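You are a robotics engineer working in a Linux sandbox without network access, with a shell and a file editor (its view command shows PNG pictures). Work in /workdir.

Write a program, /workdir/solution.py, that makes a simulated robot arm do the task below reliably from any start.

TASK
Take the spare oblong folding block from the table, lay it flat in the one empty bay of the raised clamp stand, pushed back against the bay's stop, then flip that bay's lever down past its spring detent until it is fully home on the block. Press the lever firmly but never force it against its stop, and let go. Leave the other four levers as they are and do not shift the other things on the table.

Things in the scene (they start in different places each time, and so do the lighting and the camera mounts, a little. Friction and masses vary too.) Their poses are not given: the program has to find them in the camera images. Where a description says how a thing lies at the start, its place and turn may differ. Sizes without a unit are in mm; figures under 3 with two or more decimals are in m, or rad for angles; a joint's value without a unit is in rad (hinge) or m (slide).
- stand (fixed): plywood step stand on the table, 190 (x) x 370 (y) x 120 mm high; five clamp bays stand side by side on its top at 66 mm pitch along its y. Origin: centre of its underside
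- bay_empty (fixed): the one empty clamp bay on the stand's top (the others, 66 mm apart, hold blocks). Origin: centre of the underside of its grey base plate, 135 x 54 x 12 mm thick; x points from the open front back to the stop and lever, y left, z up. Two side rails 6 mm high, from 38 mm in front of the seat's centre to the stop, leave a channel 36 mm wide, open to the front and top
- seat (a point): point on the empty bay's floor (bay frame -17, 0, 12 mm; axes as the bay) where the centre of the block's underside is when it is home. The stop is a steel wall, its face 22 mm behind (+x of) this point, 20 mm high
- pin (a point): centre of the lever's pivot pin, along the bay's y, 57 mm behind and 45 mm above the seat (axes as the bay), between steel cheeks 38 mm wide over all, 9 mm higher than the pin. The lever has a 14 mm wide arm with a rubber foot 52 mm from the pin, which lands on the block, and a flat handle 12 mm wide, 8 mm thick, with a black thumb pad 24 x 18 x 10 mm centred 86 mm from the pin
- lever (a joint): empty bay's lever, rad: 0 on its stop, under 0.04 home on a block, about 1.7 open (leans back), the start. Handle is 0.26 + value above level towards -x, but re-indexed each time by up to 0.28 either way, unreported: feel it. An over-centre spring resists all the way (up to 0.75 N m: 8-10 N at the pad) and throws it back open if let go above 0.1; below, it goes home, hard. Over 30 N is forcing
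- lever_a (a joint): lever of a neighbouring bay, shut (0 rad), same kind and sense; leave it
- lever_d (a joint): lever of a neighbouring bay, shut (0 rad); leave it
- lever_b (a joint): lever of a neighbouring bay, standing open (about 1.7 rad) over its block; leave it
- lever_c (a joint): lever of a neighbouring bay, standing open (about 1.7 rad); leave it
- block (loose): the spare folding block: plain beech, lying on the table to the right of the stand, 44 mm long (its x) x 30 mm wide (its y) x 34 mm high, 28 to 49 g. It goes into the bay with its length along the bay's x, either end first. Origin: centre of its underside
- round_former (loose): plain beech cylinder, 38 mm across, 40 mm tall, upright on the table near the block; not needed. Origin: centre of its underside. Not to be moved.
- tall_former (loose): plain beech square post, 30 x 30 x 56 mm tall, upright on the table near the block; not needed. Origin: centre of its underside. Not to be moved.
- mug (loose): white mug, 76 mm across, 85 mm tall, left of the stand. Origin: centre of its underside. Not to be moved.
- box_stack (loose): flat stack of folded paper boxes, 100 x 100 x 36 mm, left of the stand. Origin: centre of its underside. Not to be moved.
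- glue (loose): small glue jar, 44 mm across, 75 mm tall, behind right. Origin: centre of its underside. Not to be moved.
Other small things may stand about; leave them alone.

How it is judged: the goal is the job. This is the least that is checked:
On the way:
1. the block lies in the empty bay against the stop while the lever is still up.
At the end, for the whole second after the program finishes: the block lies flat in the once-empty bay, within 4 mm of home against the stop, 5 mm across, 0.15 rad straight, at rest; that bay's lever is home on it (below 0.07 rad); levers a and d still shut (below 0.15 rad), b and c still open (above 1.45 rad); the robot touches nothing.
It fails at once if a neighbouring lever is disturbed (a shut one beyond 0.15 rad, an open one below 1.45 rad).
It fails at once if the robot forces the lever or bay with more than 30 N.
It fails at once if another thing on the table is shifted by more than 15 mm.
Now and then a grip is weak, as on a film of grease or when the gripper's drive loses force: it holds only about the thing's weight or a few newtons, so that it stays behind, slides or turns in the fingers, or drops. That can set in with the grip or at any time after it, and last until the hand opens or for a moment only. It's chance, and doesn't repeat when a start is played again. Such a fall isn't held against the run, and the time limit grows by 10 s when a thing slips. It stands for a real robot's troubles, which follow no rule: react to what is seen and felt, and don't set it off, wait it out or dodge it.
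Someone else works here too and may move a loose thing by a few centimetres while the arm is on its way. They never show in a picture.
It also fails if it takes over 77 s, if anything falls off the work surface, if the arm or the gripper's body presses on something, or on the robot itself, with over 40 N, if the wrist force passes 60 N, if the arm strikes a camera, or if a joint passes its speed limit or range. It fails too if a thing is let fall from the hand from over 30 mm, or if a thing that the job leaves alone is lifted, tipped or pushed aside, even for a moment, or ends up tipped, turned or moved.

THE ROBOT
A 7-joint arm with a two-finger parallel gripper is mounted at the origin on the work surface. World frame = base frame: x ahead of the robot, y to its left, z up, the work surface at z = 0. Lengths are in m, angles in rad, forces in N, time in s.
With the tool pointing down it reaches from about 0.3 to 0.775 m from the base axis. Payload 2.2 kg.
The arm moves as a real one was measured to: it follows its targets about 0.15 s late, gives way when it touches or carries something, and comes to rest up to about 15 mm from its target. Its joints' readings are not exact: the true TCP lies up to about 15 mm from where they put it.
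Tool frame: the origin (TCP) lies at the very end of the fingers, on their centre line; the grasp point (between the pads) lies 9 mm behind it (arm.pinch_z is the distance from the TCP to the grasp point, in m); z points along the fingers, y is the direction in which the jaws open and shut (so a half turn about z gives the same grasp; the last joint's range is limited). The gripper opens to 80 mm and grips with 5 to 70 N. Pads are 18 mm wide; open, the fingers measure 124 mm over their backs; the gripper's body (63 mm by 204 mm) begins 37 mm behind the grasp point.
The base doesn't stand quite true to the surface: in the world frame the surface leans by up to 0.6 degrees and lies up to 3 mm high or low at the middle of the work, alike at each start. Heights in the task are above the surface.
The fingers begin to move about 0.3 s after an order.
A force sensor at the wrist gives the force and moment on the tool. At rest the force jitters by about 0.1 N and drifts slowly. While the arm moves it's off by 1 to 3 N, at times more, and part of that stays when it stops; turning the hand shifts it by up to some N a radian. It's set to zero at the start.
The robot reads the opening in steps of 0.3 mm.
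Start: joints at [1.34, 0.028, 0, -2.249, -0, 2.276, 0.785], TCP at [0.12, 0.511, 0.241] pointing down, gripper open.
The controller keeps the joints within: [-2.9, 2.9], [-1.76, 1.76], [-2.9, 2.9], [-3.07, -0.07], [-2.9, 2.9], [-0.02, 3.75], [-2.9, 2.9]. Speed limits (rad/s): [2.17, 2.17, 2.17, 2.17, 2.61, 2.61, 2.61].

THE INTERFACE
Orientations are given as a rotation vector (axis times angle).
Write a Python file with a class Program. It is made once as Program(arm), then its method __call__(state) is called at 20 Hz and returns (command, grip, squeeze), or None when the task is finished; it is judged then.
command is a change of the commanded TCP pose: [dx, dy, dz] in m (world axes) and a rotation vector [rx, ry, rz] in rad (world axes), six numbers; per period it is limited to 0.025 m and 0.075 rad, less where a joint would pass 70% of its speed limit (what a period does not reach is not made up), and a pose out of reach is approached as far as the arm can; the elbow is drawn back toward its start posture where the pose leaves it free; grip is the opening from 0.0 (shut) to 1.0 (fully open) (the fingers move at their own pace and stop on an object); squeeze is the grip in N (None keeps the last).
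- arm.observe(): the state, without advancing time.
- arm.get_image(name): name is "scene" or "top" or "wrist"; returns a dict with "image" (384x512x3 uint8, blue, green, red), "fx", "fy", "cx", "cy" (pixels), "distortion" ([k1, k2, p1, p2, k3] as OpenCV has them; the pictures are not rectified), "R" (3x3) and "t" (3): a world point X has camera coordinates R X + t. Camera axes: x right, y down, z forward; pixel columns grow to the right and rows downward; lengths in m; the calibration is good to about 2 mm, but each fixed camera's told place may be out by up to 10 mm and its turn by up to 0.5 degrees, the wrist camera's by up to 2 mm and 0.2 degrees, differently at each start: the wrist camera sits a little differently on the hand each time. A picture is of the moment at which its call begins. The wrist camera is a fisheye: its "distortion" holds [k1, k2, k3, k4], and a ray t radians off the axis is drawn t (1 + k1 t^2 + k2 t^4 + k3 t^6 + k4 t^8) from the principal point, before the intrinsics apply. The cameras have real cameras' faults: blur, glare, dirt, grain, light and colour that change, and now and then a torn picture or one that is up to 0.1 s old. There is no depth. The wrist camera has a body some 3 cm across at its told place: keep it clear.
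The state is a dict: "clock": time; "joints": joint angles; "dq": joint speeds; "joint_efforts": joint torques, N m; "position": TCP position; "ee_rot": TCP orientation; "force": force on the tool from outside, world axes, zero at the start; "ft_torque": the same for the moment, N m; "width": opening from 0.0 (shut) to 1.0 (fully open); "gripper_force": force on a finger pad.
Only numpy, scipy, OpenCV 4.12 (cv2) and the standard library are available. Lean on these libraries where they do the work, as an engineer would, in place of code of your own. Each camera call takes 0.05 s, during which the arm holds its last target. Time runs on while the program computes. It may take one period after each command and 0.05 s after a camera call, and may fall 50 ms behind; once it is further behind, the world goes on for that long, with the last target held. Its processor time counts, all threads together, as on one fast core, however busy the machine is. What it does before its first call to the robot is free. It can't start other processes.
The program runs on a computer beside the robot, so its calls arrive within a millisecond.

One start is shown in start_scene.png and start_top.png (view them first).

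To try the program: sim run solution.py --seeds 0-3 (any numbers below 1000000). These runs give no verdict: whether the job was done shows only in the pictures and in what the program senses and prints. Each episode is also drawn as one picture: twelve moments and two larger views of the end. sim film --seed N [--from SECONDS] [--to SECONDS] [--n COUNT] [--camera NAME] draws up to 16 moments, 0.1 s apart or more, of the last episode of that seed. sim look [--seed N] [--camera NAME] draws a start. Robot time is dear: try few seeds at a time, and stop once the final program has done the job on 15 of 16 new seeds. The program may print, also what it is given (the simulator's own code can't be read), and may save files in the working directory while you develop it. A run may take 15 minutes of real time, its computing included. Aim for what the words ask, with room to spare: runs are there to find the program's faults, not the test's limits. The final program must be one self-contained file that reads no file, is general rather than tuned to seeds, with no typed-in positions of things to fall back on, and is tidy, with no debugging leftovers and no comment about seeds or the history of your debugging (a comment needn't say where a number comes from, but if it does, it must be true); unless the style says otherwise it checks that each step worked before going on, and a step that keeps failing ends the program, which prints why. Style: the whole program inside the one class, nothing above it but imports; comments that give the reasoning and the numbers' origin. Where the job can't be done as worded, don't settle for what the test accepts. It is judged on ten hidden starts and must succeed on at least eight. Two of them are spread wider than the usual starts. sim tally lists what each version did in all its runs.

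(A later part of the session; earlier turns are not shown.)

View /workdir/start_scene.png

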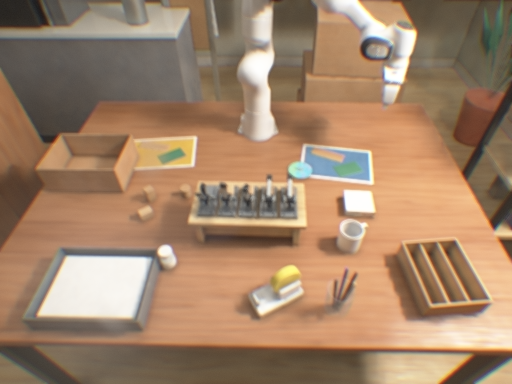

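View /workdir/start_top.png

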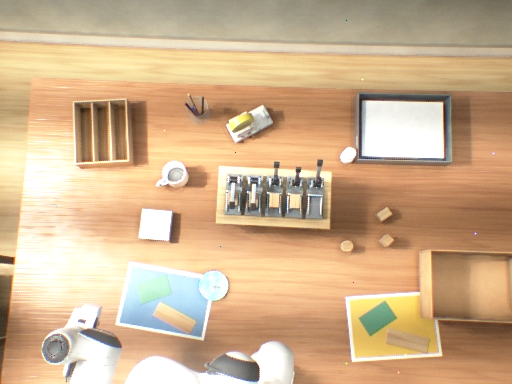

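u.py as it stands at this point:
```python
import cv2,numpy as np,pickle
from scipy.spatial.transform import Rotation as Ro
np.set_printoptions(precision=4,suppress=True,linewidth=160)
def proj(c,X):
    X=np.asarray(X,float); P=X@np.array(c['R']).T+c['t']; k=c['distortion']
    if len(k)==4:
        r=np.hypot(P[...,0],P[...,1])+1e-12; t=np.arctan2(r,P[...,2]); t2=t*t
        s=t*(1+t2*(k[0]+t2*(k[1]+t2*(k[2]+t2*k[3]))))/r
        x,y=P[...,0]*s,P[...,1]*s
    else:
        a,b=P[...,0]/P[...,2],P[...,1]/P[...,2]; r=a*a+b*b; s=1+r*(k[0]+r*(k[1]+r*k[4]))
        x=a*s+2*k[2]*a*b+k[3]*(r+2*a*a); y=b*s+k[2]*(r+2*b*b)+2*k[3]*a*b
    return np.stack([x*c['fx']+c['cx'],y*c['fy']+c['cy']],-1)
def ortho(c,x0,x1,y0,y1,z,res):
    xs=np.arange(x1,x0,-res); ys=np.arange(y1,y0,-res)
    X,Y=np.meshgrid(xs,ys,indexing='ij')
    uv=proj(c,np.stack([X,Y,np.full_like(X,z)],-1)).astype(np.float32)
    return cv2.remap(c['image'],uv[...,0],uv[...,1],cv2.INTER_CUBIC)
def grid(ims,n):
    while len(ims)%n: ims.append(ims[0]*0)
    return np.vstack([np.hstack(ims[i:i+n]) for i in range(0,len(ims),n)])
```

```bash
cd /workdir; cat > solution.py <<'E'
from collections import deque, namedtuple

import cv2
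import numpy as np
from scipy import ndimage
from scipy.interpolate import PchipInterpolator
from scipy.optimize import differential_evolution, least_squares
from scipy.spatial.transform import Rotation


class Program:
    """Lay the spare block in the empty clamp bay, push it home and shut the lever on it.

    The top camera only says roughly where the stand is. All else is measured with the wrist
    camera from close by, so that the error of the joint readings drops out.

    Shut levers of the next bays overhang the seat, just where the 204 mm wide body of the hand
    would be. So the block is held with the hand leaning back, set down in the mouth of the
    channel, and pushed home with the hand turned edgewise, which fits between the levers.

    A hand pose is (x, y, z, yaw, tilt, spin): the fingers point `tilt` away from straight down
    towards the heading `yaw`, and the hand is turned by `spin` about them. Frames are 4x4
    matrices. The bay's frame has its origin at the seat. Steps are generators of commands.
    """

    class Setback(Exception):
        """A step did not work."""

    Fit = namedtuple("Fit", "frame score")
    Piece = namedtuple("Piece", "frame size")

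    # Sizes from the task. A size is (length, width, height) of a thing as it lies.
    FLAT, ON_SIDE, ON_END = (0.044, 0.030, 0.034), (0.044, 0.034, 0.030), (0.034, 0.030, 0.044)
    POST, ROUND = (0.030, 0.030, 0.056), (0.038, 0.038, 0.040)
    PITCH = 0.066
    PLATE, PLATE_X = (0.135, 0.054, 0.012), 0.017
    SEAT_HEIGHT = 0.120 + 0.012
    PIN = np.array([0.057, 0.045])
    PAD_RADIUS = 0.086
    FULL_OPENING = 0.080

    # A shut handle reaches to 41 mm in front of the seat. With the block set down 40 mm short of
    # home (its centre still 10 mm inside the plate's edge), held 6 mm in front of its centre and
    # the hand leaning by 32 degrees, the hand's body stays in front of that.
    MOUTH_X, GRASP_OFFSET, LEAN = -0.040, 0.006, 0.56
    GRASP_DEPTH = 0.010    # grasp point below the block's top: the 18 mm pads just lie on it
    SQUEEZE = 35.0
    CLEARANCE = 0.006      # least planned gap between the hand and other things
    BUMP = 12.0            # N; well above the sensor's error in motion, well below any limit

    def __init__(self, arm):
        self.shapes = {s: self.prism(s) for s in (self.FLAT, self.ON_SIDE, self.ON_END, self.POST)}
        self.shapes[self.ROUND] = self.prism(self.ROUND, sides=12)
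        self.arm = arm
        self.grip, self.squeeze = 1.0, self.SQUEEZE
        self.stand = None      # frame of the middle bay
        self.slot = None       # the empty bay, in pitches to the left of the middle one
        self.table_z = 0.0
        self.clutter = np.empty((0, 3))
        self.steps = self.run()

    def __call__(self, state):
        self.state = state
        command = next(self.steps, None)
        return None if command is None else (command, self.grip, self.squeeze)

    # ------------------------------------------------------------------ the job

    def run(self):
        x_axis = self.tool()[:3, 0]
        self.pose = np.r_[self.state["position"], np.arctan2(x_axis[1], x_axis[0]), 0.0, 0.0]
        self.trail = deque([self.pose] * 6, maxlen=6)
        try:
            yield from self.persist(self.find_bay, 3)
            # The block lies to the right of the stand: look at the middle of the arm's reach there.
            self.search_at = np.array([0.51, self.stand[1, 3] - 0.40])
            self.whereabouts = "table"
            yield from self.persist(self.load_block, 6)
            yield from self.persist(self.shut_lever, 3)
            self.say("done: the block is home and the lever is shut on it")
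        except self.Setback as why:
            self.say(f"giving up: {why}")

    def persist(self, step, tries):
        for left in reversed(range(tries)):
            try:
                return (yield from step())
            except self.Setback as why:
                if not left:
                    raise
                self.say(f"{why}; trying again")

    def say(self, text):
        print(f"[{self.state['clock']:5.1f} s] {text}")

    def find_bay(self):
        self.stand = self.stand_from_above(self.shoot("top"))
        yield from self.move(self.at(self.stand, -0.055, 0, 0.13, tilt=0.45))
        shot = self.shoot()
        self.measure_stand(shot, reach=0.03)
        # Strips along both edges of a block's top show even beside a shut lever.
        x, y = np.meshgrid(np.linspace(-0.018, 0.018, 7), np.linspace(-0.012, 0.012, 7))
        top = np.c_[x.ravel(), y.ravel(), np.full(x.size, self.FLAT[2])]
        wood = np.array([np.percentile(self.woodiness(shot, self.stand, top + [0, k * self.PITCH, 0]), 75)
                         for k in range(-2, 3)])
        least, second = np.sort(wood)[:2]
        if second - least < 0.2:
            raise self.Setback("cannot tell which bay is empty")
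        self.slot = int(np.argmin(wood)) - 2
        self.say(f"the empty bay is number {3 - self.slot} from the left")

    def load_block(self):
        """Carry on from wherever the block is until it lies against the stop."""
        if self.whereabouts == "bay":
            yield from self.check_bay()
        while self.whereabouts == "table":
            yield from self.fetch()
        if self.whereabouts == "hand":
            yield from self.lay_in_bay()
            yield from self.check_bay()
        if self.whereabouts != "bay":
            raise self.Setback("the block is not in the channel")
        yield from self.push_home()

    # ------------------------------------------------------------------ picking the block up

    def fetch(self):
        """Pick the block up ready for the bay, or else first put it where and how it can be."""
        block = yield from self.survey()
        for _ in range(3):
            block = yield from self.pick(block)
            if block.size == self.FLAT and self.ready:
                return
            block = yield from self.put_on_table()
        raise self.Setback("cannot get a usable hold on the block")

    def survey(self):
        """Map the table around `search_at` by stereo; return the block, and keep the rest as clutter."""
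        self.grip = 1.0
        if self.pose[2] < 0.2:
            yield from self.move(self.pose + [0, 0, 0.26 - self.pose[2], 0, 0, 0], settle=False)
        # The camera sits 67 mm ahead of the fingers. The 100 mm baseline runs aslant, so that
        # edges and grain along either axis of the table give a disparity.
        shots = []
        for side in (-1, 1):
            x, y = self.search_at + [-0.09 + 0.035 * side, -0.035 * side]
            yield from self.move([max(x, 0.3), y, 0.30, 0, 0, 0], tolerance=0.01)
            shots.append(self.shoot())
        cells = self.height_map(*shots)
        blocks = []
        for blob in self.blobs(cells):
            top = np.percentile(cells[blob, 2], 75) - self.table_z
            if abs(top - 0.037) < 0.014:
                centre = self.frame([*np.median(cells[blob, :2], axis=0), self.table_z])
                piece, score = self.identify(shots, centre, reach=0.012)
                if piece is not None:
                    blocks.append((score, piece))
        if not blocks:
            raise self.Setback("cannot find the block")
        block = max(blocks, key=lambda b: b[0])[1]
        own = np.all(np.abs(self.local(block.frame, cells)[:, :2]) < np.array(block.size[:2]) / 2 + 0.014, axis=1)
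        self.clutter = self.columns(np.vstack([cells[~own], self.stand_outline()]))
        return block

    def pick(self, block):
        """Grasp the block and lift it a little. It is measured anew on the way, in case it was moved."""
        for _ in range(4):
            grasp, width, self.ready = self.plan_grasp(block)
            self.grip = 1.0
            back = -0.02 * np.array([np.cos(grasp[3]), np.sin(grasp[3])])
            hover = grasp + [*back, 0.08, 0, 0, 0]
            # Turn the hand while it is still above everything.
            high = hover + [0, 0, max(0.0, min(self.pose[2], 0.2) - hover[2]), 0, 0, 0]
            yield from self.move(high, hover, tolerance=0.006)
            seen, _ = self.identify([self.shoot()], block.frame, reach=0.05)
            if seen is None:
                raise self.Setback("the block is not where it was")
            block, before = seen, grasp
            grasp, width, self.ready = self.plan_grasp(block)
            if np.abs(grasp[3:] - before[3:]).max() > 0.4:
                continue
            self.grip = (width + 0.022) / self.FULL_OPENING
            yield from self.move(grasp + [0, 0, 0.04, 0, 0, 0], tolerance=0.003)
            fit = self.fit([self.shoot()], self.shapes[block.size], block.frame,
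                           [0.006, 0.006, 0.005, 0, 0, 0.1], search=False)
            if fit.score > 0.45:
                block = self.Piece(fit.frame, block.size)
                grasp, width, self.ready = self.plan_grasp(block)
                if np.abs(grasp[3:] - self.pose[3:]).max() < 0.2:
                    break
        else:
            raise self.Setback("the block does not stay in view")
        self.search_at = block.frame[:2, 3]
        yield from self.move(grasp, speed=0.06, tolerance=0.002, bump=6.0)
        yield from self.set_jaws(0.0)
        if abs(self.opening() - width) > 0.002:
            found = self.opening()
            yield from self.set_jaws(width + 0.022)
            raise self.Setback(f"the jaws closed to {found * 1e3:.0f} mm, not {width * 1e3:.0f} mm")
        # The jaws centre and square the block. Name its axes after the hand's heading.
        length = block.size[0] + block.size[1] - width
        self.held_size, self.whereabouts = (length, width, block.size[2]), "hand"
        tool = self.tool()
        self.held = np.linalg.inv(tool) @ self.frame(block.frame[:3, 3], [0, 0, grasp[3]])
        yield from self.move(grasp + [0, 0, 0.028, 0, 0, 0], tolerance=0.006)
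        yield from self.measure_hold()
        self.ready &= abs(self.level_tilt() - self.LEAN) < 0.15
        return block

    def plan_grasp(self, block):
        """Return a hand pose, the width it grips, and whether that hold will do for the bay."""
        yaw = np.arctan2(block.frame[1, 0], block.frame[0, 0])
        lengthwise, crosswise = (0, np.pi), (np.pi / 2, -np.pi / 2)
        # Each way: headings, tilts, grasp offset. A toppled block is taken with the hand laid
        # well over, to be turned by a quarter about the jaws' axis when it is put down.
        if block.size == self.FLAT:
            ways = [(lengthwise, [self.LEAN], self.GRASP_OFFSET), (lengthwise + crosswise, [0, 0.3], 0)]
        else:
            ways = [(crosswise if block.size == self.ON_SIDE else lengthwise, [0.95], 0),
                    (lengthwise + crosswise, [0, 0.3], 0)]
        for n, (headings, tilts, offset) in enumerate(ways):
            options = []
            for heading in headings:
                width = block.size[1] if heading in lengthwise else block.size[0]
                for tilt in tilts:
                    pose = self.grasp_pose(block.frame[:3, 3], block.size[2], yaw + heading, tilt, offset)
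                    gap = self.gap(pose, width + 0.022)
                    if self.reachable(pose) and gap > (self.CLEARANCE if n == 0 else 0.002):
                        # Room counts up to 20 mm; beyond that, take the least turning.
                        options.append((min(gap, 0.02) - 0.003 * np.abs(pose[3:] - self.pose[3:]).sum(), pose, width))
            if options:
                _, pose, width = max(options, key=lambda o: o[0])
                return pose, width, n == 0 and block.size == self.FLAT
        raise self.Setback("no room for the hand around the block")

    def grasp_pose(self, base, height, yaw, tilt, offset):
        # Of the equal headings, take the one in the middle of the last joint's range.
        middle = np.arctan2(base[1], base[0]) + np.pi / 4
        yaw = middle + (yaw - middle + np.pi) % (2 * np.pi) - np.pi
        ahead = self.arm.pinch_z * np.sin(tilt) - offset
        up = height - self.GRASP_DEPTH - self.arm.pinch_z * np.cos(tilt)
        return np.r_[base + [ahead * np.cos(yaw), ahead * np.sin(yaw), up], yaw, tilt, 0.0]

    def measure_hold(self, shot=None):
        """Measure how the block sits in the jaws; it can only slide between the pads and turn about their axis."""
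        shot = shot or self.shoot()
        shape = self.prism(self.held_size)
        pivot = np.linalg.inv(self.held) @ [0, 0, -self.arm.pinch_z, 1]
        start = shot["tool"] @ self.held
        fit = self.fit([shot], shape, start, [0.005, 0.003, 0.005, 0, 0.1, 0], pivot=pivot[:3], search=False)
        if fit.score < 0.5:
            fit = self.fit([shot], shape, start, [0.015, 0.003, 0.015, 0, 1.3, 0], pivot=pivot[:3])
        if self.dropped() or fit.score < 0.4:
            yield from self.let_go_lost()
        self.held = np.linalg.inv(shot["tool"]) @ fit.frame

    def dropped(self):
        return self.whereabouts == "hand" and self.opening() < self.held_size[1] - 0.004

    def let_go_lost(self):
        """The block is no longer properly in the jaws: note where to look for it."""
        where = self.local(self.bay(), self.state["position"])
        self.whereabouts = "bay" if where[0] > -0.08 and abs(where[1]) < 0.03 else "table"
        self.search_at = self.state["position"][:2].copy()
        yield from self.set_jaws(self.held_size[1] + 0.016)
        raise self.Setback("the block has slipped from the jaws")

    def level_tilt(self):
        """The tilt of the hand at which the held block lies as it did when it was picked up."""
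        return np.arctan2(self.held[0, 2], -self.held[2, 2])

    def carrying_pose(self, base, yaw, held):
        """The hand pose that puts a block held as `held` level, with its underside's centre at `base`."""
        pose = np.r_[0.0, 0.0, 0.0, yaw, np.arctan2(held[0, 2], -held[2, 2]), 0.0]
        pose[:3] = base - self.turn(pose).apply(held[:3, 3])
        return pose

    def put_on_table(self):
        """Put the block down in the open, on whichever face is best, turned for a good next grasp."""
        length, width, height = self.held_size
        faces = []
        for quarters in (0, -1, 1):
            size = (height, width, length) if quarters else self.held_size
            held = (self.held @ self.frame([0, 0, height / 2], [0, quarters * np.pi / 2, 0])
                    @ self.frame([0, 0, -size[2] / 2]))
            tilt = np.arctan2(held[0, 2], -held[2, 2])
            # Further over than this, the camera or the hand's body would come down to the table.
            if -0.75 < tilt < 1.05:
                faces.append((size[2] != self.FLAT[2], abs(tilt), size, held))
        _, _, size, held = min(faces, key=lambda f: f[:2])
        lying = (max(size[:2]), min(size[:2]), size[2])
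        quarter = 0.0 if size[0] > size[1] else np.pi / 2
        next_tilt = self.LEAN if lying == self.FLAT else 0.95
        next_turn = quarter + (np.pi / 2 if lying == self.ON_SIDE else 0.0)
        here = self.state["position"]
        options = []
        for dx, dy in np.random.default_rng(0).uniform(-0.14, 0.14, (40, 2)):
            base = np.array([here[0] + dx, here[1] + dy, self.table_z])
            if not self.seen_free(base):
                continue
            for yaw in np.arange(0, 2 * np.pi, np.pi / 4):
                again = self.grasp_pose(base, size[2], yaw + next_turn, next_tilt, 0)
                put = self.carrying_pose(base, self.grasp_pose(base, 0, yaw, 0, 0)[3], held)
                if self.reachable(put) and self.reachable(again):
                    gap = min(self.gap(put, width + 0.022), self.gap(again, 0.066), 0.025)
                    effort = abs(put[3] - self.pose[3]) + abs(again[3] - put[3]) + 5 * np.hypot(dx, dy)
                    options.append((gap - 0.002 * effort, gap, put, base))
        _, gap, put, base = max(options, key=lambda o: o[0], default=(0, 0, None, None))
        if gap < self.CLEARANCE:
            raise self.Setback("no free place to put the block down")
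        self.say("putting the block down to take a better hold")
        up = np.array([0, 0, 1, 0, 0, 0])
        yield from self.move(self.pose + max(0.0, 0.13 - self.pose[2]) * up, put + 0.11 * up, put + 0.015 * up,
                             tolerance=0.004)
        yield from self.feel(put - 0.012 * up, 2.5)
        yield from self.set_jaws(width + 0.022)
        self.whereabouts, self.search_at = "table", base[:2]
        yield from self.move(self.pose + 0.09 * up, settle=False)
        return self.Piece(self.frame(base, [0, 0, put[3] + quarter]), lying)

    # ------------------------------------------------------------------ into the bay

    def lay_in_bay(self):
        bay = self.bay()
        # Travel along the front of the stand rather than over it, so that a dropped block lands
        # on the table and not among the levers.
        route = []
        if np.linalg.norm(self.local(bay, self.pose[:3])) > 0.1:
            route = [self.pose + [0, 0, 0.15 - self.pose[2], 0, 0, 0],
                     self.at(self.stand, -0.125, -0.25, 0.085, tilt=0.3),
                     self.at(bay, -0.125, 0, 0.075, tilt=0.3)]
        yield from self.move(*route, self.over_mouth(0.024), tolerance=0.004)
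        for _ in range(3):
            shot = self.shoot()
            self.measure_stand(shot, reach=0.012)
            yield from self.measure_hold(shot)
            if abs(self.level_tilt() - self.LEAN) > 0.2:
                yield from self.take_back()
            # The rails are 6 mm high and leave 3 mm a side: line up well before going between them.
            yield from self.move(self.over_mouth(0.012), speed=0.05, tolerance=0.001)
            yield from self.feel(self.over_mouth(-0.006), 2.5)
            if self.local(self.bay(), (self.tool() @ self.held)[:3, 3])[2] < 0.0035:
                break
            self.say("the block has met a rail")
            yield from self.move(self.over_mouth(0.02), speed=0.05, tolerance=0.003)
        else:
            raise self.Setback("the block does not go down between the rails")
        yield from self.set_jaws(self.FLAT[1] + 0.016)
        self.whereabouts = "bay"

    def over_mouth(self, height):
        bay = self.bay()
        return self.carrying_pose(self.world(bay, [self.MOUTH_X, 0, height]), self.heading(bay), self.held)

    def take_back(self):
        """Return a block that has turned in the jaws to the table."""
        yield from self.move(self.at(self.bay(), -0.125, 0, 0.085, tilt=0.3),
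                             self.at(self.stand, -0.125, -0.25, 0.085, tilt=0.3),
                             [*self.search_at, 0.16, 0, 0.3, 0], tolerance=0.01)
        yield from self.measure_hold()
        yield from self.put_on_table()
        raise self.Setback("the block had turned in the jaws")

    def block_in_bay(self, x, reach):
        """Look for the block in the channel near `x`; return its score and its place and angles in the bay."""
        shot = self.shoot()
        self.measure_stand(shot, reach=0.012)
        fit = self.fit([shot], self.shapes[self.FLAT], self.bay() @ self.frame([x, 0, 0.002]),
                       [reach, 0.010, 0.004, 0, 0, 0.35], against_steel=True)
        there = np.linalg.inv(self.bay()) @ fit.frame
        return fit.score, there[:3, 3], self.heading(there)

    def check_bay(self):
        """See where the block has come to lie; take hold again if it is not between the rails."""
        bay = self.bay()
        where = self.local(bay, self.pose[:3])
        yield from self.move(self.pose + [0, 0, max(0.0, 0.045 - where[2]), 0, 0, 0],
                             self.at(bay, -0.06, 0, 0.075, tilt=self.LEAN), tolerance=0.005)
        score, place, yaw = self.block_in_bay(-0.025, 0.03)
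        if score < 0.4:
            self.whereabouts, self.search_at = "table", self.world(bay, [-0.13, 0, 0])[:2]
            raise self.Setback("the block is not in the bay")
        self.block_x = place[0]
        if abs(place[1]) < 0.005 and abs(yaw) < 0.25:
            return
        self.say("the block lies askew in the bay")
        base = self.world(self.bay(), place)
        grasp = self.grasp_pose(base, self.FLAT[2], self.heading(bay) + yaw, self.LEAN,
                                np.clip(place[0] - self.MOUTH_X + self.GRASP_OFFSET, 0, 0.016))
        yield from self.set_jaws(self.FLAT[1] + 0.02)
        yield from self.move(grasp + [0, 0, 0.03, 0, 0, 0], grasp, speed=0.06, tolerance=0.002, bump=6.0)
        yield from self.set_jaws(0.0)
        self.held = np.linalg.inv(self.tool()) @ self.frame(base, [0, 0, grasp[3]])
        self.held_size, self.whereabouts = self.FLAT, "hand"

    def push_home(self):
        """Push the block to the stop with the shut fingertips, the hand edgewise between the levers."""
        bay = self.bay()

        def behind(x, z):
            # The leading edge of the fingertips is some 6 mm ahead of the TCP.
            return self.at(bay, x - self.FLAT[0] / 2 - 0.006, 0, z, tilt=self.LEAN, spin=np.pi / 2)

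        self.grip, self.squeeze = 0.0, 15.0
        start = self.block_x - 0.010
        yield from self.move(behind(start, 0.075), behind(start, 0.013), tolerance=0.003)
        yield from self.feel(behind(-0.010, 0.013), 5.0, speed=0.035)
        stopped = yield from self.feel(behind(0.008, 0.013), 5.0)
        yield from self.move(behind(-0.015, 0.016), behind(-0.025, 0.085),
                             self.at(bay, -0.04, 0, 0.125, tilt=0.4), tolerance=0.006)
        score, place, yaw = self.block_in_bay(-0.005, 0.012)
        if not stopped or score < 0.4 or place[0] < -0.0025 or abs(place[1]) > 0.0045 or abs(yaw) > 0.1:
            raise self.Setback("the block is not home against the stop")
        self.say(f"the block is home ({place[0] * 1e3:+.1f} mm along, {place[1] * 1e3:+.1f} mm across, {yaw:+.2f} rad)")

    # ------------------------------------------------------------------ the lever

    def shut_lever(self):
        """Sweep the fingertips round the pin on the thumb pad's circle until the lever stops them."""
        bay = self.bay()
        self.grip, self.squeeze = 0.0, 15.0

        def on_arc(angle):
            # The handle leans back to at most 1.7 + 0.26 + 0.28 rad, so the sweep starts further
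            # back than that, and runs level at first to stay within the handle's height.
            x, z = self.PIN + self.PAD_RADIUS * np.array([-np.cos(min(angle, 2.37)), np.sin(min(angle, 2.37))])
            x += self.PAD_RADIUS * max(0.0, angle - 2.37)
            # The hand leans as the handle comes down, which keeps its body above the next levers.
            tilt = np.interp(angle, [0.6, 1.4], [self.LEAN, 0.0])
            tilt = self.at(bay, x + 0.009, 0, z, tilt=tilt)[4]
            # It is the fingertips' front edge, 9 mm from the TCP, that follows the circle.
            return self.at(bay, x + 0.009 * np.cos(tilt), 0, z + 0.009 * np.sin(tilt), tilt=tilt)

        angle = 2.6
        start = on_arc(angle)
        over = self.local(bay, start[:3])[0]
        yield from self.move(self.at(bay, 0.0, 0, 0.175, tilt=0.25), self.at(bay, over - 0.01, 0, 0.17), start,
                             tolerance=0.003)
        rest = self.state["force"].copy()
        firm = 0
        while firm < 3:
            force = bay[:3, :3].T @ (self.state["force"] - rest)
            resistance = force @ [np.sin(angle), 0, np.cos(angle)]
            # The spring takes up to 10 N and 30 N is forcing: 15 N means that the lever is home.
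            # That can only be so below 0.26 + 0.28 rad plus the pad's thickness and the arm's lag.
            firm = firm + 1 if resistance > 15.0 and angle < 0.8 else 0
            if np.linalg.norm(force) > 24.0 and angle < 0.8:
                break
            if np.linalg.norm(force) > 24.0 or angle < -0.25:
                yield from self.halt()
                yield from self.move(self.pose + [0, 0, 0.07, 0, 0, 0], settle=False, bump=np.inf)
                raise self.Setback("the lever did not come home under the fingers")
            speed = np.interp(angle, [0.6, 1.0], [0.025, 0.05])
            if angle < 0.8:
                speed *= np.clip((16.0 - resistance) / 6.0, 0.15, 1.0)
            angle -= speed * 0.05 / self.PAD_RADIUS
            yield from self.step(on_arc(angle))
        yield from self.halt()
        where = self.local(bay, self.pose[:3])
        yield from self.move(self.pose + [0, 0, 0.025, 0, 0, 0], self.at(bay, where[0] - 0.02, 0, 0.14, tilt=0.4),
                             tolerance=0.01, bump=np.inf)
        # A lever that is not past its detent has flown open by now and bared the block's top.
        arm = np.c_[np.linspace(0.0, 0.015, 8), np.zeros(8), np.full(8, self.PIN[1] + 0.005)]
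        shot = self.shoot()
        steel = np.median(self.woodiness(shot, bay, arm + [0.03, 0, -0.01]))
        if np.median(self.woodiness(shot, bay, arm)) > steel + 0.3:
            raise self.Setback("the lever has sprung open again")

    # ------------------------------------------------------------------ moving

    def step(self, pose):
        """One period towards `pose`. An integral term takes out what friction and load leave over."""
        if self.dropped():
            yield from self.let_go_lost()
        command = self.difference(pose, self.frame_of(self.pose))
        self.pose = np.array(pose, float)
        self.trail.append(self.pose)
        # The arm was seen to run about 0.2 s behind, so it is compared with the poses of then.
        late = np.mean(list(self.trail)[:3], axis=0)
        yield command + 0.15 * self.difference(late, self.tool())

    def move(self, *route, speed=0.3, tolerance=0.003, settle=True, bump=BUMP):
        """Go smoothly through the poses; stop and back off if the hand meets something."""
        poses = np.vstack([self.pose, *route])
        legs = np.diff(poses, axis=0)
        far = np.linalg.norm(legs[:, :3], axis=1)
        turn = np.hypot(np.abs(legs[:, 3]) + np.abs(legs[:, 5]), legs[:, 4])
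        # Short legs are given extra time, because the arm overshoots when it accelerates hard.
        times = np.cumsum(np.r_[0, np.max([far / speed, turn / 0.95, 1.5 * np.sqrt(far), 0.05 + 0 * far], axis=0)])
        path = PchipInterpolator(times, poses)
        # Speed up and slow down over `ramp` seconds.
        ramp = min(0.5, times[-1])
        clock = np.arange(0.025, times[-1] + ramp, 0.05)
        pace = np.cumsum(np.minimum(1, np.minimum(clock, times[-1] + ramp - clock) / ramp))
        rest = self.state["force"].copy()
        for t in np.r_[pace / pace[-1] * times[-1], [times[-1]] * (36 if settle else 0)]:
            if np.linalg.norm(self.state["force"] - rest) > bump:
                yield from self.halt()
                yield from self.move(self.pose + [0, 0, 0.03, 0, 0, 0], settle=False, bump=np.inf)
                raise self.Setback("the hand has met something")
            if t == times[-1] and self.settled(tolerance):
                return
            yield from self.step(path(t))
        error = self.difference(self.pose, self.tool())
        if settle and (np.linalg.norm(error[:3]) > tolerance + 0.008 or np.linalg.norm(error[3:]) > 0.1):
            yield from self.halt()
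            raise self.Setback("the arm does not reach its pose")

    def settled(self, tolerance):
        error = self.difference(self.pose, self.tool())
        return (np.allclose(self.trail[0], self.pose) and np.linalg.norm(error[:3]) < tolerance
                and np.linalg.norm(error[3:]) < 0.012 + 3 * tolerance and np.abs(self.state["dq"]).max() < 0.03)

    def feel(self, goal, force, speed=0.015):
        """Creep towards `goal` until `force` opposes the motion; return whether it did."""
        start = self.pose
        way = goal[:3] - start[:3]
        length = np.linalg.norm(way)
        for share in np.minimum(1, np.arange(speed * 0.05, length + speed * 0.25, speed * 0.05) / length):
            if np.allclose(self.pose, start):
                rest = self.state["force"].copy()
            if (rest - self.state["force"]) @ way / length > force:
                yield from self.halt()
                return True
            yield from self.step(start + share * (goal - start))
        return False

    def halt(self):
        """Take back the lead that the target has over the arm."""
        pose = np.r_[self.state["position"], self.trail[1][3:]]
        self.trail.extend([pose] * 6)
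        yield from self.step(pose)

    def set_jaws(self, opening):
        """Order the jaws to `opening` and wait until they have stopped."""
        self.grip, self.squeeze = min(1.0, opening / self.FULL_OPENING), self.SQUEEZE
        openings = []
        # They start 0.3 s after the order.
        while len(openings) < 10 or (np.ptp(openings[-3:]) > 0.0004 and len(openings) < 40):
            yield np.zeros(6)
            openings.append(self.opening())

    def opening(self):
        return self.state["width"] * self.FULL_OPENING

    # ------------------------------------------------------------------ geometry

    @staticmethod
    def frame(origin, angles=(0, 0, 0)):
        frame = np.eye(4)
        frame[:3, :3], frame[:3, 3] = Rotation.from_rotvec(angles).as_matrix(), origin
        return frame

    @staticmethod
    def world(frame, points):
        return np.asarray(points) @ frame[:3, :3].T + frame[:3, 3]

    @staticmethod
    def local(frame, points):
        return (np.asarray(points) - frame[:3, 3]) @ frame[:3, :3]

    @staticmethod
    def heading(frame):
        return np.arctan2(frame[1, 0], frame[0, 0])

    @staticmethod
    def turn(pose):
        return Rotation.from_euler("ZYZ", [pose[3], -pose[4], pose[5]]) * Rotation.from_rotvec([np.pi, 0, 0])

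    def frame_of(self, pose):
        return self.frame(pose[:3], self.turn(pose).as_rotvec())

    def tool(self):
        return self.frame(self.state["position"], self.state["ee_rot"])

    def bay(self):
        return self.stand @ self.frame([0, self.slot * self.PITCH, 0])

    def difference(self, pose, frame):
        """The command that leads from `frame` to `pose`."""
        turn = self.turn(pose) * Rotation.from_matrix(frame[:3, :3]).inv()
        return np.r_[pose[:3] - frame[:3, 3], turn.as_rotvec()]

    def at(self, frame, x, y, z, tilt=0.0, spin=0.0):
        """A hand pose in a bay's frame, with the nearest tilt that the arm can reach there."""
        point = self.world(frame, [x, y, z])
        point[:2] *= max(1.0, 0.32 / np.hypot(*point[:2]))
        tilts = sorted(np.arange(-40, 41) * 0.01 + tilt, key=lambda t: abs(t - tilt))
        poses = [np.r_[point, self.heading(frame), t, spin] for t in tilts]
        return next((pose for pose in poses if 0.22 < self.stretch(pose) < 0.69), poses[0])

    @staticmethod
    def stretch(pose):
        """Distance from shoulder to wrist, which the elbow allows to be between 0.20 and 0.72 m.

        The joint limits are those of a Franka arm: its shoulder is 0.333 m up, and its wrist is
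        0.22 m behind the TCP and 0.088 m to the side of the tool's axis.
        """
        fingers = np.array([np.sin(pose[4]) * np.cos(pose[3]), np.sin(pose[4]) * np.sin(pose[3]), -np.cos(pose[4])])
        axis_point = pose[:3] - 0.22 * fingers
        outward = np.r_[axis_point[:2], 0.0]
        outward -= fingers * (outward @ fingers)
        return np.linalg.norm(axis_point - 0.088 * outward / np.linalg.norm(outward) - [0, 0, 0.333])

    def reachable(self, pose):
        # The last joint is in the middle of its range with the hand's heading 45 degrees left of
        # the arm's. The sixth runs out when a hand near the base is laid far over outwards.
        swing = pose[3] - np.arctan2(pose[1], pose[0])
        near = 0.24 + 0.35 * max(0.0, pose[4] * np.cos(swing) - self.LEAN)
        return abs(swing - np.pi / 4) < 2.5 and near < self.stretch(pose) < 0.69

    def gap(self, pose, opening):
        """Least distance from the hand to the clutter."""
        jaw = opening / 2
        # Boxes in the tool frame (centre, half size): fingertips, finger roots, the body's narrow
        # lower part, the body, the camera and the wrist.
        boxes = np.array([[0, 0, -0.010, 0.010, jaw + 0.014, 0.010], [0, 0, -0.033, 0.011, jaw + 0.024, 0.013],
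                          [0, 0, -0.056, 0.025, 0.102, 0.010], [0, 0, -0.100, 0.032, 0.102, 0.035],
                          [0.067, 0.017, -0.093, 0.017, 0.017, 0.017], [0, 0, -0.215, 0.055, 0.055, 0.085]])
        points = self.local(self.frame_of(pose), self.clutter)
        points = points[np.linalg.norm(points - [0, 0, -0.12], axis=1) < 0.22]
        outside = np.maximum(np.abs(points[:, None] - boxes[:, :3]) - boxes[:, 3:], 0)
        return np.linalg.norm(outside, axis=2).min(initial=0.1)

    def stand_outline(self):
        """Top points of the stand's board and of the space that its levers may take."""
        x, y = (a.ravel() for a in np.meshgrid(np.linspace(-0.085, 0.115, 17), np.linspace(-0.187, 0.187, 31)))
        z = np.where((np.abs(y) < 0.152) & (x > -0.05), np.where(x > 0.035, 0.145, 0.106), -0.01)
        rim = (np.abs(y) > 0.135) | (x < -0.03) | (x > 0.1)
        return self.world(self.stand, np.c_[x, y, z][rim])

    def columns(self, tops):
        """Fill in the space under top points."""
        points = (tops[:, None] - np.arange(0, 0.28, 0.025)[:, None] * [0, 0, 1]).reshape(-1, 3)
        return points[points[:, 2] > self.table_z + 0.005]

    def seen_free(self, base):
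        """Whether the survey saw bare table all round this point."""
        bare = np.linalg.norm(self.bare - base[:2], axis=1) < 0.04
        return bare.sum() > 150 and np.linalg.norm(self.clutter[:, :2] - base[:2], axis=1).min() > 0.05

    # ------------------------------------------------------------------ seeing

    def shoot(self, name="wrist"):
        """A picture with the arm at rest: the median of three, which takes out grain and a torn one."""
        shots = [self.arm.get_image(name) for _ in range(3)]
        shot = dict(shots[1], image=np.median([s["image"] for s in shots], axis=0).astype(np.uint8))
        self.state = self.arm.observe()
        return self.prepare(shot, self.tool())

    @staticmethod
    def prepare(shot, tool):
        blue, green, red = cv2.split(np.log(cv2.GaussianBlur(shot["image"].astype(np.float32), (0, 0), 0.7) + 8))
        # Ratios of the colours change little with the light. Beech is brighter and yellower than
        # the table, and any wood is much redder than the steel.
        shot["beech"] = cv2.merge([(red + green) / 2, 3 * (green - 0.62 * red - 0.38 * blue)])
        shot["wood"] = red - blue
        shot["tool"], shot["centre"] = tool, -shot["R"].T @ shot["t"]
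        shot["K"] = np.array([[shot["fx"], 0, shot["cx"]], [0, shot["fy"], shot["cy"]], [0, 0, 1]])
        return shot

    @staticmethod
    def project(shot, points):
        inside = (points @ shot["R"].T + shot["t"]).reshape(-1, 1, 3)
        if len(shot["distortion"]) == 4:
            pixels = cv2.fisheye.distortPoints(inside[..., :2] / np.maximum(inside[..., 2:], 1e-3),
                                               shot["K"], shot["distortion"])
        else:
            pixels = cv2.projectPoints(inside, np.zeros(3), np.zeros(3), shot["K"], shot["distortion"])[0]
        return pixels.reshape(*points.shape[:-1], 2)

    @staticmethod
    def sample(image, pixels):
        grid = pixels.reshape(len(pixels), -1, 2).astype(np.float32)
        values = cv2.remap(image, grid, None, cv2.INTER_LINEAR, borderMode=cv2.BORDER_REPLICATE)
        return values.reshape(*pixels.shape[:-1], -1)

    def woodiness(self, shot, frame, points):
        return self.sample(shot["wood"], self.project(shot, self.world(frame, points)))

    def stand_from_above(self, shot):
        """Match five dark plates on a light board to the top picture, over the arm's reach."""
        step = 0.003
        x, y = np.meshgrid(np.arange(0.2, 0.95, step), np.arange(-0.55, 0.55, step), indexing="ij")
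        ground = np.stack([x, y, np.full_like(x, self.SEAT_HEIGHT)], axis=-1)
        plan = self.sample(shot["image"], self.project(shot, ground)).astype(np.float32) @ np.float32([-1.3, 1, 1])
        u, v = np.meshgrid(np.arange(-50, 51) * step, np.arange(-75, 76) * step, indexing="ij")
        matches = []
        for yaw in np.arange(-0.6, 0.61, 0.03):
            along, across = u * np.cos(yaw) + v * np.sin(yaw), v * np.cos(yaw) - u * np.sin(yaw)
            aside = np.abs((across + self.PITCH / 2) % self.PITCH - self.PITCH / 2)
            row = (np.abs(along - self.PLATE_X) < self.PLATE[0] / 2) & (np.abs(across) < 2 * self.PITCH + self.PLATE[1] / 2)
            board = (np.abs(along - 0.012) < 0.093) & (np.abs(across) < 0.183) & ~row
            steel = row & (aside < self.PLATE[1] / 2) & ~((np.abs(along) < 0.026) & (aside < 0.018))
            template = (board / board.sum() - steel / steel.sum()).astype(np.float32)
            _, value, _, (j, i) = cv2.minMaxLoc(cv2.matchTemplate(plan, template, cv2.TM_CCORR))
            matches.append((value, yaw, i + 50, j + 75))
        _, yaw, i, j = max(matches)
        return self.frame(ground[i, j], [0, 0, yaw])

    def measure_stand(self, shot, reach):
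        """Fit the outlines of the steel plates and of the blocks on them to a wrist picture."""
        parts = []
        for k in range(-2, 3):
            plate = self.prism(self.PLATE, [self.PLATE_X, k * self.PITCH, -self.PLATE[2]])
            # Faces swapped: a plate is steel against wood, a block is wood against steel.
            parts.append(plate[:8, [0, 1, 3, 2]])
            if k != self.slot:
                parts.append(self.prism(self.FLAT, [0, k * self.PITCH, 0])[[0, 1, 2, 3, 6]])
        model = np.vstack(parts)
        level = self.frame(self.stand[:3, 3], [0, 0, self.heading(self.stand)])
        fit = self.fit([shot], model, level, [reach, reach, reach / 2, 0, 0, 2 * reach], against_steel=True)
        fit = self.fit([shot], model, fit.frame, [0.01, 0.01, 0.01, 0.02, 0.02, 0.02], against_steel=True, search=False)
        if fit.score < 0.25:
            raise self.Setback("cannot make out the stand")
        self.stand = fit.frame
        if self.slot is None:
            self.table_z = self.stand[2, 3] - self.SEAT_HEIGHT

    def identify(self, shots, near, reach):
        """Return the block near a frame and its score; no block if a former fits better or nothing fits."""
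        start = self.frame([*near[:2, 3], self.table_z], [0, 0, self.heading(near)])
        fits = {size: self.fit(shots, shape, start, [reach, reach, 0.004, 0, 0, 0 if size == self.ROUND else np.pi / 2])
                for size, shape in self.shapes.items()}
        # A block on its side looks much like one that lies flat, so it has to fit clearly better.
        size = max(fits, key=lambda s: fits[s].score + (0.02 if s == self.FLAT else 0))
        if size in (self.POST, self.ROUND) or fits[size].score < 0.35:
            return None, 0.0
        return self.Piece(fits[size].frame, size), fits[size].score

    @staticmethod
    def prism(size, base=(0, 0, 0), sides=4):
        """Edges of a box or a cylinder: top, bottom, then upright.

        An edge is its two ends and the normals of the faces to its left and right.
        """
        angles = (np.arange(sides) - 0.5) * 2 * np.pi / sides
        ring = np.c_[np.cos(angles), np.sin(angles), np.zeros(sides)] * size * (0.5 ** 0.5 if sides == 4 else 0.51) + base
        onward = np.roll(ring, -1, axis=0)
        up = np.tile([0.0, 0.0, 1.0], (sides, 1))
        out = np.cross(onward - ring, up)
        out /= np.linalg.norm(out, axis=1, keepdims=True)
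        top = up * size[2]
        return np.vstack([np.stack([ring + top, onward + top, up, out], axis=1),
                          np.stack([ring, onward, out, -up], axis=1),
                          np.stack([ring, ring + top, np.roll(out, 1, axis=0), out], axis=1)])

    def edge_points(self, shot, model, frames):
        """For each frame and edge: pixels along it, their normals, its weight, and its side of the outline."""
        ends = model[:, :1] + np.linspace(0.1, 0.9, 6)[:, None] * (model[:, 1:2] - model[:, :1])
        pixels = self.project(shot, np.einsum("fij,esj->fesi", frames[:, :3, :3], ends) + frames[:, None, None, :3, 3])
        chord = pixels[:, :, -1] - pixels[:, :, 0]
        length = np.linalg.norm(chord, axis=-1) + 1e-6
        leftward = chord[..., ::-1] * [1, -1] / length[..., None]
        eye = np.einsum("fji,fj->fi", frames[:, :3, :3], shot["centre"] - frames[:, :3, 3])
        facing = np.einsum("fei,eki->fek", eye[:, None] - model[:, 0], model[:, 2:]) > 0
        side = facing[..., 0].astype(float) - facing[..., 1]
        crease = facing.all(axis=-1) & (np.sum(model[:, 2] * model[:, 3], axis=1) < 0.5)
        # The hand's body fills the wrist picture below this curve.
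        u, v = pixels[..., 0], pixels[..., 1]
        shown = ((v > 2) & (np.abs(u - 256) < 245) & (v < 297 - 38 * ((u - 230) / 190) ** 2)).mean(axis=-1) > 0.8
        return pixels, leftward[:, :, None], length * ((side != 0) | crease) * shown, side

    @staticmethod
    def contrast(step, side, against_steel):
        """How plain an edge is, from 0 to 1, given the step in the picture across it."""
        if against_steel:
            size = np.maximum(step[..., 0] * side, 0) / 1.5
        else:
            size = np.linalg.norm(step, axis=-1)
        return size / (size + 0.1)

    def edge_score(self, shots, images, model, frames, span, against_steel):
        total, weights = 0.0, 1e-6
        for shot, image in zip(shots, images):
            pixels, leftward, weight, side = self.edge_points(shot, model, frames)
            step = (self.sample(image, pixels + span * leftward) - self.sample(image, pixels - span * leftward)).mean(axis=2)
            if against_steel:
                weight = weight * np.abs(side)
            total = total + (weight * self.contrast(step, side, against_steel)).sum(axis=1)
            weights = weights + weight.sum(axis=1)
        return total / (weights + 10)

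    def fit(self, shots, model, start, spread, against_steel=False, search=True, pivot=(0, 0, 0)):
        """Fit an edge model to pictures, within `spread` (shift and turn in its own axes) of `start`."""
        spread = np.array(spread, float)
        free = spread > 0
        images = [shot["wood" if against_steel else "beech"] for shot in shots]

        def frames(values):
            change = np.zeros((len(values), 6))
            change[:, free] = values * spread[free]
            moved = np.tile(np.eye(4), (len(values), 1, 1))
            moved[:, :3, :3] = Rotation.from_rotvec(change[:, 3:]).as_matrix()
            moved[:, :3, 3] = change[:, :3] + pivot - moved[:, :3, :3] @ pivot
            return start @ moved

        best = np.zeros(free.sum())
        if search:
            # Edges blurred to about 2 mm make a peak that is wide enough to be found.
            blur = np.clip(0.002 * shots[0]["fx"] / np.linalg.norm(shots[0]["centre"] - start[:3, 3]), 1.0, 3.0)
            soft = [cv2.GaussianBlur(image, (0, 0), blur) for image in images]
            best = differential_evolution(
                lambda values: -self.edge_score(shots, soft, model, frames(values.T), 1.5 * blur, against_steel),
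                [(-1, 1)] * len(best), x0=best, popsize=16, maxiter=18, tol=0, polish=False,
                vectorized=True, updating="deferred", seed=0).x
        # Then pull each edge to the sharpest step near it, within fewer pixels each time.
        for window in (5, 3, 2):
            shifts = np.arange(-window, window + 0.1, 0.25)
            targets = []
            for shot, image in zip(shots, images):
                pixels, leftward, weight, side = (a[0] for a in self.edge_points(shot, model, frames(best[None])))
                halves = pixels.reshape(-1, 2, 3, 1, 2) + shifts[:, None] * leftward[:, None, None]
                across = leftward[:, None, None]
                step = (self.sample(image, halves + across) - self.sample(image, halves - across)).mean(axis=2)
                plain = self.contrast(step, side[:, None, None], against_steel)
                shift = shifts[np.argmax(plain * (1 - 0.1 * (shifts / window) ** 2), axis=-1)]
                goal = pixels + np.repeat(shift, 3, axis=1)[..., None] * leftward
                trust = np.repeat(plain.max(axis=-1), 3, axis=1) * np.sqrt(np.minimum(weight, 40) / 40)[:, None]
                targets.append((shot, goal, leftward, trust))

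            def misfit(values):
                errors = [(np.sum((self.edge_points(shot, model, frames(values[None]))[0][0] - goal) * leftward, axis=-1)
                           * trust).ravel() for shot, goal, leftward, trust in targets]
                return np.concatenate([*errors, 0.5 * values * (spread[free] < 0.2)])

            best = least_squares(misfit, best, loss="cauchy", f_scale=0.15 * window, max_nfev=6).x
        frame = frames(best[None])
        return self.Fit(frame[0], self.edge_score(shots, images, model, frame, 1.5, against_steel)[0])

    def height_map(self, first, second):
        """Tops (x, y, z) of whatever stands on the table, in 5 mm cells, from two wrist pictures."""
        baseline = second["centre"] - first["centre"]
        span = np.linalg.norm(baseline)
        sideways = np.cross([0, 0, -1], baseline)
        axes = np.array([baseline, sideways, np.cross(baseline, sideways)])
        axes /= np.linalg.norm(axes, axis=1, keepdims=True)
        # Both are redrawn as seen by a pinhole camera that looks straight down.
        focal, size = 240.0, 520
        pinhole = np.array([[focal, 0, size / 2], [0, focal, size / 2], [0, 0, 1]])
        views, valid = [], []
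        for shot in (first, second):
            u, v = cv2.fisheye.initUndistortRectifyMap(shot["K"], shot["distortion"], axes @ shot["R"].T,
                                                       pinhole, (size, size), cv2.CV_32FC1)
            views.append(cv2.remap(cv2.GaussianBlur(shot["image"], (0, 0), 0.7), u, v, cv2.INTER_LINEAR))
            valid.append((v > 2) & (v < 236) & (np.abs(u - 256) < 200))    # the fingers begin at row 240
        least = int(focal * span / (first["centre"][2] + 0.03))
        disparity = cv2.StereoSGBM_create(least, 48, 5, P1=600, P2=4000, disp12MaxDiff=1, uniquenessRatio=10,
                                          speckleWindowSize=60, speckleRange=1,
                                          mode=cv2.STEREO_SGBM_MODE_HH4).compute(*views) / 16.0
        v, u = np.nonzero((disparity >= least) & valid[0])
        shift = disparity[v, u]
        points = (np.c_[u - size / 2, v - size / 2, np.full(len(u), focal)] * (span / shift)[:, None]) @ axes + first["centre"]
        points = points[valid[1][v, np.maximum(u - shift, 0).astype(int)]]
        if len(points) < 5000:
            raise self.Setback("the two survey pictures do not match")
        # Heights count from the plane that most points lie in, as small errors of the poses bend them.
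        terms = np.c_[points[:, :2] - first["centre"][:2], np.ones(len(points))]
        plane = least_squares(lambda p: terms[::25] @ p - points[::25, 2], [0, 0, np.median(points[:, 2])],
                              loss="cauchy", f_scale=0.002).x
        height = points[:, 2] - terms @ plane
        cells, which, count = np.unique(np.round(points[:, :2] / 0.005) @ [1, 1j], return_inverse=True, return_counts=True)
        top = ndimage.median(height, which, np.arange(len(cells)))
        cells = np.c_[cells.real * 0.005, cells.imag * 0.005, top + self.table_z]
        self.bare = cells[np.abs(top) < 0.008, :2]
        return cells[(top > 0.016) & (count >= 5)]

    def blobs(self, cells):
        """Masks of the connected groups of cells that are about as large as the block."""
        index = np.round(cells[:, :2] / 0.005).astype(int) + 250
        grid = np.zeros((500, 500), bool)
        grid[tuple(index.T)] = True
        labels = ndimage.label(ndimage.binary_opening(ndimage.binary_closing(grid), np.ones((2, 2))))[0][tuple(index.T)]
        groups = [labels == label for label in np.unique(labels[labels > 0])]
        return [group for group in groups if group.sum() >= 15 and np.ptp(cells[group, :2], axis=0).max() < 0.085]
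E
cat > off.py <<'E'
from u import *
import glob,time,importlib,sys
from solution import Program
class A: pinch_z=.0088
def mk(): return Program(A())
def prep(P,im): 
    c,s=im; return P.prepare(dict(c),P.frame(s['position'],s['ee_rot']))
def draw(P,shot,items,k=2):
    im=cv2.resize(shot['image'],None,fx=k,fy=k,interpolation=cv2.INTER_CUBIC)
    for model,F in items:
        px,l,w,s=P.edge_points(shot,model,F[None])
        for p,ww in zip(px[0],w[0]):
            if ww>0:
                for q in p: cv2.circle(im,tuple(((q+.5)*k-.5).round().astype(int)),1,(0,255,0),-1)
    return im
def spy(P):
    P.fits=[]; f=P.fit
    def g(shots,model,*a,**k):
        r=f(shots,model,*a,**k); P.fits.append((model,r)); return r
    P.fit=g
if __name__=='__main__':
  o=[];o2=[]
  for f in sorted(glob.glob('d/r[12]*')):
    log,ims,b=pickle.load(open(f,'rb')); P=mk(); spy(P); print(f)
    t=time.process_time(); S0=P.stand_from_above(prep(P,ims[0])); print('top',S0[:3,3],time.process_time()-t)
    for i in ((1,2,3,4) if 'r1' in f else (1,)):
        P.stand=S0; sh=prep(P,ims[i]); t=time.process_time(); P.measure_stand(sh,.03)
        x, y = np.meshgrid(np.linspace(-0.018, 0.018, 7), np.linspace(-0.012, 0.012, 7))
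        top = np.c_[x.ravel(), y.ravel(), np.full(x.size, .034)]
        wood = np.array([np.percentile(P.woodiness(sh, P.stand, top + [0, k * .066, 0]), 75) for k in range(-2, 3)])
        print(i,P.stand[:3,3],Ro.from_matrix(P.stand[:3,:3]).as_rotvec(),round(P.fits[-1][1].score,2),wood,round(time.process_time()-t,2))
        if i==3 or 'r2' in f: o.append(draw(P,sh,[(P.fits[-1][0],P.stand)])[100:620,150:850])
    if 'r2' in f:
        shots=[prep(P,ims[i]) for i in (2,3)]; t=time.process_time()
        cells=P.height_map(*shots); print(time.process_time()-t); it=[]
        for bl in P.blobs(cells):
            c=P.frame([*np.median(cells[bl,:2],0),P.table_z]); t=time.process_time(); pc,sc=P.identify(shots,c,.012)
            print(c[:2,3],bl.sum(),round(np.percentile(cells[bl,2],75)-P.table_z,4),np.array([x[1].score for x in P.fits[-5:]]),pc and pc.frame[:3,3],round(time.process_time()-t,2))
            if pc:
                sh=prep(P,ims[4]); p2,_=P.identify([sh],pc.frame,.05); print('   close',np.array([x[1].score for x in P.fits[-5:]]),p2 and p2.frame[:3,3])
                if p2: it.append((P.shapes[p2.size],p2.frame))
        o2.append(draw(P,prep(P,ims[4]),it)[:620,150:850])
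  cv2.imwrite('v.png',grid(o,3)); cv2.imwrite('v2.png',grid(o2,3))
E
OMP_NUM_THREADS=1 python3 off.py
```

```text
d/r1_127479.pk
top [0.461 0.128 0.132] 0.10593556999999998
1 [0.4532 0.121  0.1398] [ 0.012  -0.0762  0.074 ] 0.46 [0.5166 0.4205 0.5178 0.0547 0.357 ] 0.21
2 [0.4518 0.1257 0.1337] [-0.0092 -0.0286  0.0746] 0.35 [0.5197 0.5186 0.5131 0.0647 0.3549] 0.2
3 [0.4512 0.1248 0.1337] [-0.0007 -0.0081  0.0752] 0.36 [0.5225 0.5258 0.5118 0.1413 0.3128] 0.22
4 [0.4532 0.1206 0.1367] [-0.0104 -0.0604  0.0701] 0.38 [0.5197 0.4785 0.4665 0.0138 0.2323] 0.2
d/r1_142638.pk
top [0.62  0.137 0.132] 0.09094388400000009
1 [0.6336 0.116  0.1382] [ 0.0011 -0.1172  0.1138] 0.48 [ 0.4681  0.3764 -0.0936  0.4136  0.4088] 0.19
2 [0.6324 0.1204 0.135 ] [ 0.0035 -0.0434  0.1187] 0.39 [ 0.5073  0.428  -0.1002  0.4351  0.4136] 0.2
3 [0.6337 0.1208 0.1343] [-0.0102 -0.0238  0.122 ] 0.35 [ 0.4977  0.4043 -0.0936  0.4261  0.4232] 0.2
4 [0.6335 0.1141 0.1412] [-0.0057 -0.0631  0.1085] 0.49 [ 0.504   0.436  -0.1079  0.4404  0.4325] 0.19
d/r1_166506.pk
top [0.488 0.167 0.132] 0.09378664599999986
1 [0.4843 0.1604 0.1402] [-0.0018 -0.1329 -0.0538] 0.46 [0.4663 0.0115 0.3814 0.4134 0.3208] 0.2
2 [0.4828 0.1626 0.1334] [ 0.0115 -0.032  -0.044 ] 0.35 [0.4614 0.0215 0.3338 0.4182 0.2369] 0.19
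3 [0.4838 0.1611 0.1322] [ 0.0027 -0.0372 -0.047 ] 0.35 [0.4668 0.0278 0.3384 0.4332 0.2484] 0.2
4 [0.4841 0.1591 0.1395] [ 0.0054 -0.0595 -0.0587] 0.42 [0.444  0.0214 0.299  0.3341 0.2135] 0.22
d/r2_100584.pk
top [0.566 0.101 0.132] 0.0981179980000002
1 [0.5767 0.0935 0.1339] [-0.0001 -0.0323 -0.1398] 0.49 [ 0.4997 -0.0321  0.4493  0.5153  0.3845] 0.19
0.171893077
[ 0.3875 -0.52  ] 18 0.0489 [0.3986 0.3833 0.3763 0.33   0.3574] [ 0.3824 -0.533  -0.0009] 0.54
   close [0.5888 0.4194 0.4547 0.4918 0.3955] [ 0.3872 -0.5288  0.0018]
[ 0.4    -0.2725] 46 0.04 [0.5197 0.5404 0.5957 0.5619 0.6471] None 0.57
[ 0.46  -0.375] 55 0.0559 [0.5953 0.6387 0.6994 0.686  0.6051] [ 0.4622 -0.3719  0.0133] 0.56
   close [0.5495 0.7165 0.6588 0.7396 0.6079] None
[ 0.53 -0.41] 76 0.0347 [0.7007 0.7124 0.5259 0.4825 0.5166] [ 0.5322 -0.4031  0.0053] 0.57
   close [0.6367 0.6512 0.5276 0.4525 0.5369] [ 0.5405 -0.3998  0.0024]
[ 0.77  -0.585] 30 0.0372 [0.4591 0.4446 0.4325 0.4711 0.3649] [ 0.7561 -0.5932  0.0026] 0.54
   close [0.4783 0.4245 0.5261 0.4978 0.4924] [ 0.732  -0.6126  0.0022]
[ 0.8  -0.01] 19 0.0357 [0.377  0.3447 0.4054 0.4344 0.4271] None 0.61
d/r2_118632.pk
top [0.614 0.116 0.132] 0.07299091800000035
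1 [0.6162 0.117  0.1418] [ 0.0108 -0.1023 -0.0535] 0.47 [ 0.4112  0.3801  0.3259 -0.0056  0.3463] 0.19
0.13782903200000085
[ 0.455 -0.415] 52 0.0567 [0.5926 0.5617 0.6848 0.6695 0.5886] [ 0.458  -0.4153  0.0181] 0.57
   close [0.5564 0.5973 0.6008 0.638  0.5172] None
[ 0.465 -0.255] 65 0.0401 [0.545  0.5889 0.6394 0.6114 0.7071] None 0.6
[ 0.555 -0.07 ] 45 0.1196 [0.4767 0.4401 0.5073 0.4865 0.5315] None 0.6
[ 0.61 -0.23] 47 0.0367 [0.7467 0.6787 0.5856 0.5575 0.5594] [ 0.6105 -0.2282  0.0042] 0.59
   close [0.7045 0.6335 0.5657 0.5241 0.5363] [ 0.617  -0.2211  0.0032]
[ 0.725 -0.06 ] 27 0.0669 [0.3387 0.3737 0.3937 0.4331 0.4263] None 0.58
[ 0.765 -0.57 ] 49 0.0375 [0.4203 0.4711 0.4419 0.4104 0.3828] [ 0.7526 -0.5898  0.0106] 0.6
   close [0.5012 0.5152 0.4733 0.475  0.4576] [ 0.9007 -0.6916 -0.043 ]
d/r2_127479.pk
top [0.461 0.128 0.132] 0.08339408099999979
1 [0.4524 0.1253 0.1344] [-0.0159 -0.0711  0.0786] 0.36 [0.5236 0.5223 0.5137 0.045  0.3716] 0.21
0.17493028300000013
[ 0.48  -0.385] 58 0.0556 [0.5818 0.5405 0.6719 0.6873 0.618 ] None 0.53
[ 0.55   -0.1725] 66 0.0341 [0.6736 0.6483 0.6317 0.6034 0.5615] [ 0.5488 -0.1714  0.0016] 0.59
   close [0.5716 0.5685 0.4345 0.4178 0.4445] [ 0.5542 -0.1649  0.002 ]
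[ 0.57 -0.34] 60 0.0394 [0.5885 0.57   0.6511 0.6319 0.733 ] None 0.58
[ 0.675 -0.22 ] 45 0.075 [0.5624 0.5706 0.5404 0.5769 0.5441] [ 0.6758 -0.2232  0.002 ] 0.58
   close [0.6532 0.5944 0.5321 0.5517 0.5468] [ 0.7188 -0.2027  0.0018]
d/r2_181494.pk
top [0.476 0.182 0.132] 0.07698041999999816
1 [0.4756 0.1833 0.1393] [-0.0022 -0.1073 -0.0967] 0.42 [ 0.3147 -0.2114  0.3183  0.1874  0.2342] 0.2
0.14133039100000033
[ 0.5   -0.385] 65 0.0397 [0.6173 0.5941 0.6442 0.6045 0.6974] None 0.52
[ 0.525 -0.27 ] 109 0.0346 [0.8025 0.751  0.6549 0.6233 0.569 ] [ 0.5286 -0.2714  0.0059] 0.54
   close [0.7293 0.6202 0.5568 0.4807 0.5431] [ 0.535  -0.2661  0.002 ]
[ 0.575 -0.355] 56 0.0557 [0.6726 0.6718 0.7454 0.7385 0.685 ] [ 0.579  -0.3524  0.0109] 0.53
   close [0.6072 0.6124 0.6625 0.7053 0.6072] None
[0.8   0.065] 24 0.0253 [0.3606 0.4714 0.4599 0.4685 0.5092] None 0.55
d/r2_181569.pk
top [0.551 0.182 0.132] 0.07283294800000206
1 [0.5578 0.1802 0.1359] [ 0.0029 -0.0365 -0.0824] 0.42 [0.4874 0.5071 0.0345 0.5185 0.4166] 0.21
0.14349743599999698
[ 0.43  -0.275] 55 0.0551 [0.5315 0.5816 0.6781 0.6777 0.632 ] [ 0.4347 -0.2709  0.0151] 0.6
   close [0.551  0.6095 0.6661 0.7204 0.6421] None
[0.49 0.  ] 61 0.1187 [0.4147 0.4041 0.4092 0.3495 0.3995] [0.4998 0.0041 0.0014] 0.58
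   close [0.3986 0.3815 0.4974 0.4787 0.336 ] [ 0.4898 -0.0159  0.0439]
[ 0.5  -0.41] 67 0.0393 [0.6077 0.6005 0.6469 0.5864 0.6796] None 0.59
[ 0.595 -0.39 ] 67 0.0341 [0.7774 0.7567 0.6459 0.6266 0.5878] [ 0.5943 -0.3907  0.0038] 0.57
   close [0.7332 0.7328 0.6101 0.5501 0.5525] [ 0.6013 -0.3844  0.0039]
[ 0.665 -0.045] 15 0.1267 [0.3522 0.4038 0.3875 0.388  0.4212] None 0.59
d/r2_61641.pk
top [0.623 0.059 0.132] 0.07225769799999782
1 [0.6245 0.0686 0.1407] [ 0.0065 -0.1051  0.0104] 0.43 [ 0.4634  0.4145 -0.0129  0.3732  0.4588] 0.21
0.13992704400000022
[ 0.425 -0.315] 42 0.0554 [0.658  0.6132 0.6434 0.7075 0.5922] None 0.55
[ 0.455 -0.185] 70 0.0407 [0.7405 0.7173 0.5739 0.516  0.5707] [ 0.4575 -0.1847  0.0047] 0.57
   close [0.75   0.707  0.641  0.5744 0.5395] [ 0.4607 -0.1791  0.0036]
[ 0.485 -0.4  ] 51 0.0388 [0.614  0.5978 0.6739 0.6786 0.7419] None 0.59
[ 0.705 -0.27 ] 15 0.0346 [0.6778 0.6806 0.6104 0.5852 0.6187] [ 0.7187 -0.2775  0.0014] 0.57
   close [0.6557 0.6486 0.6108 0.5403 0.5805] [ 0.7616 -0.2632  0.0073]
[ 0.7325 -0.12  ] 24 0.0761 [0.3781 0.3821 0.3684 0.4257 0.352 ] None 0.61
```

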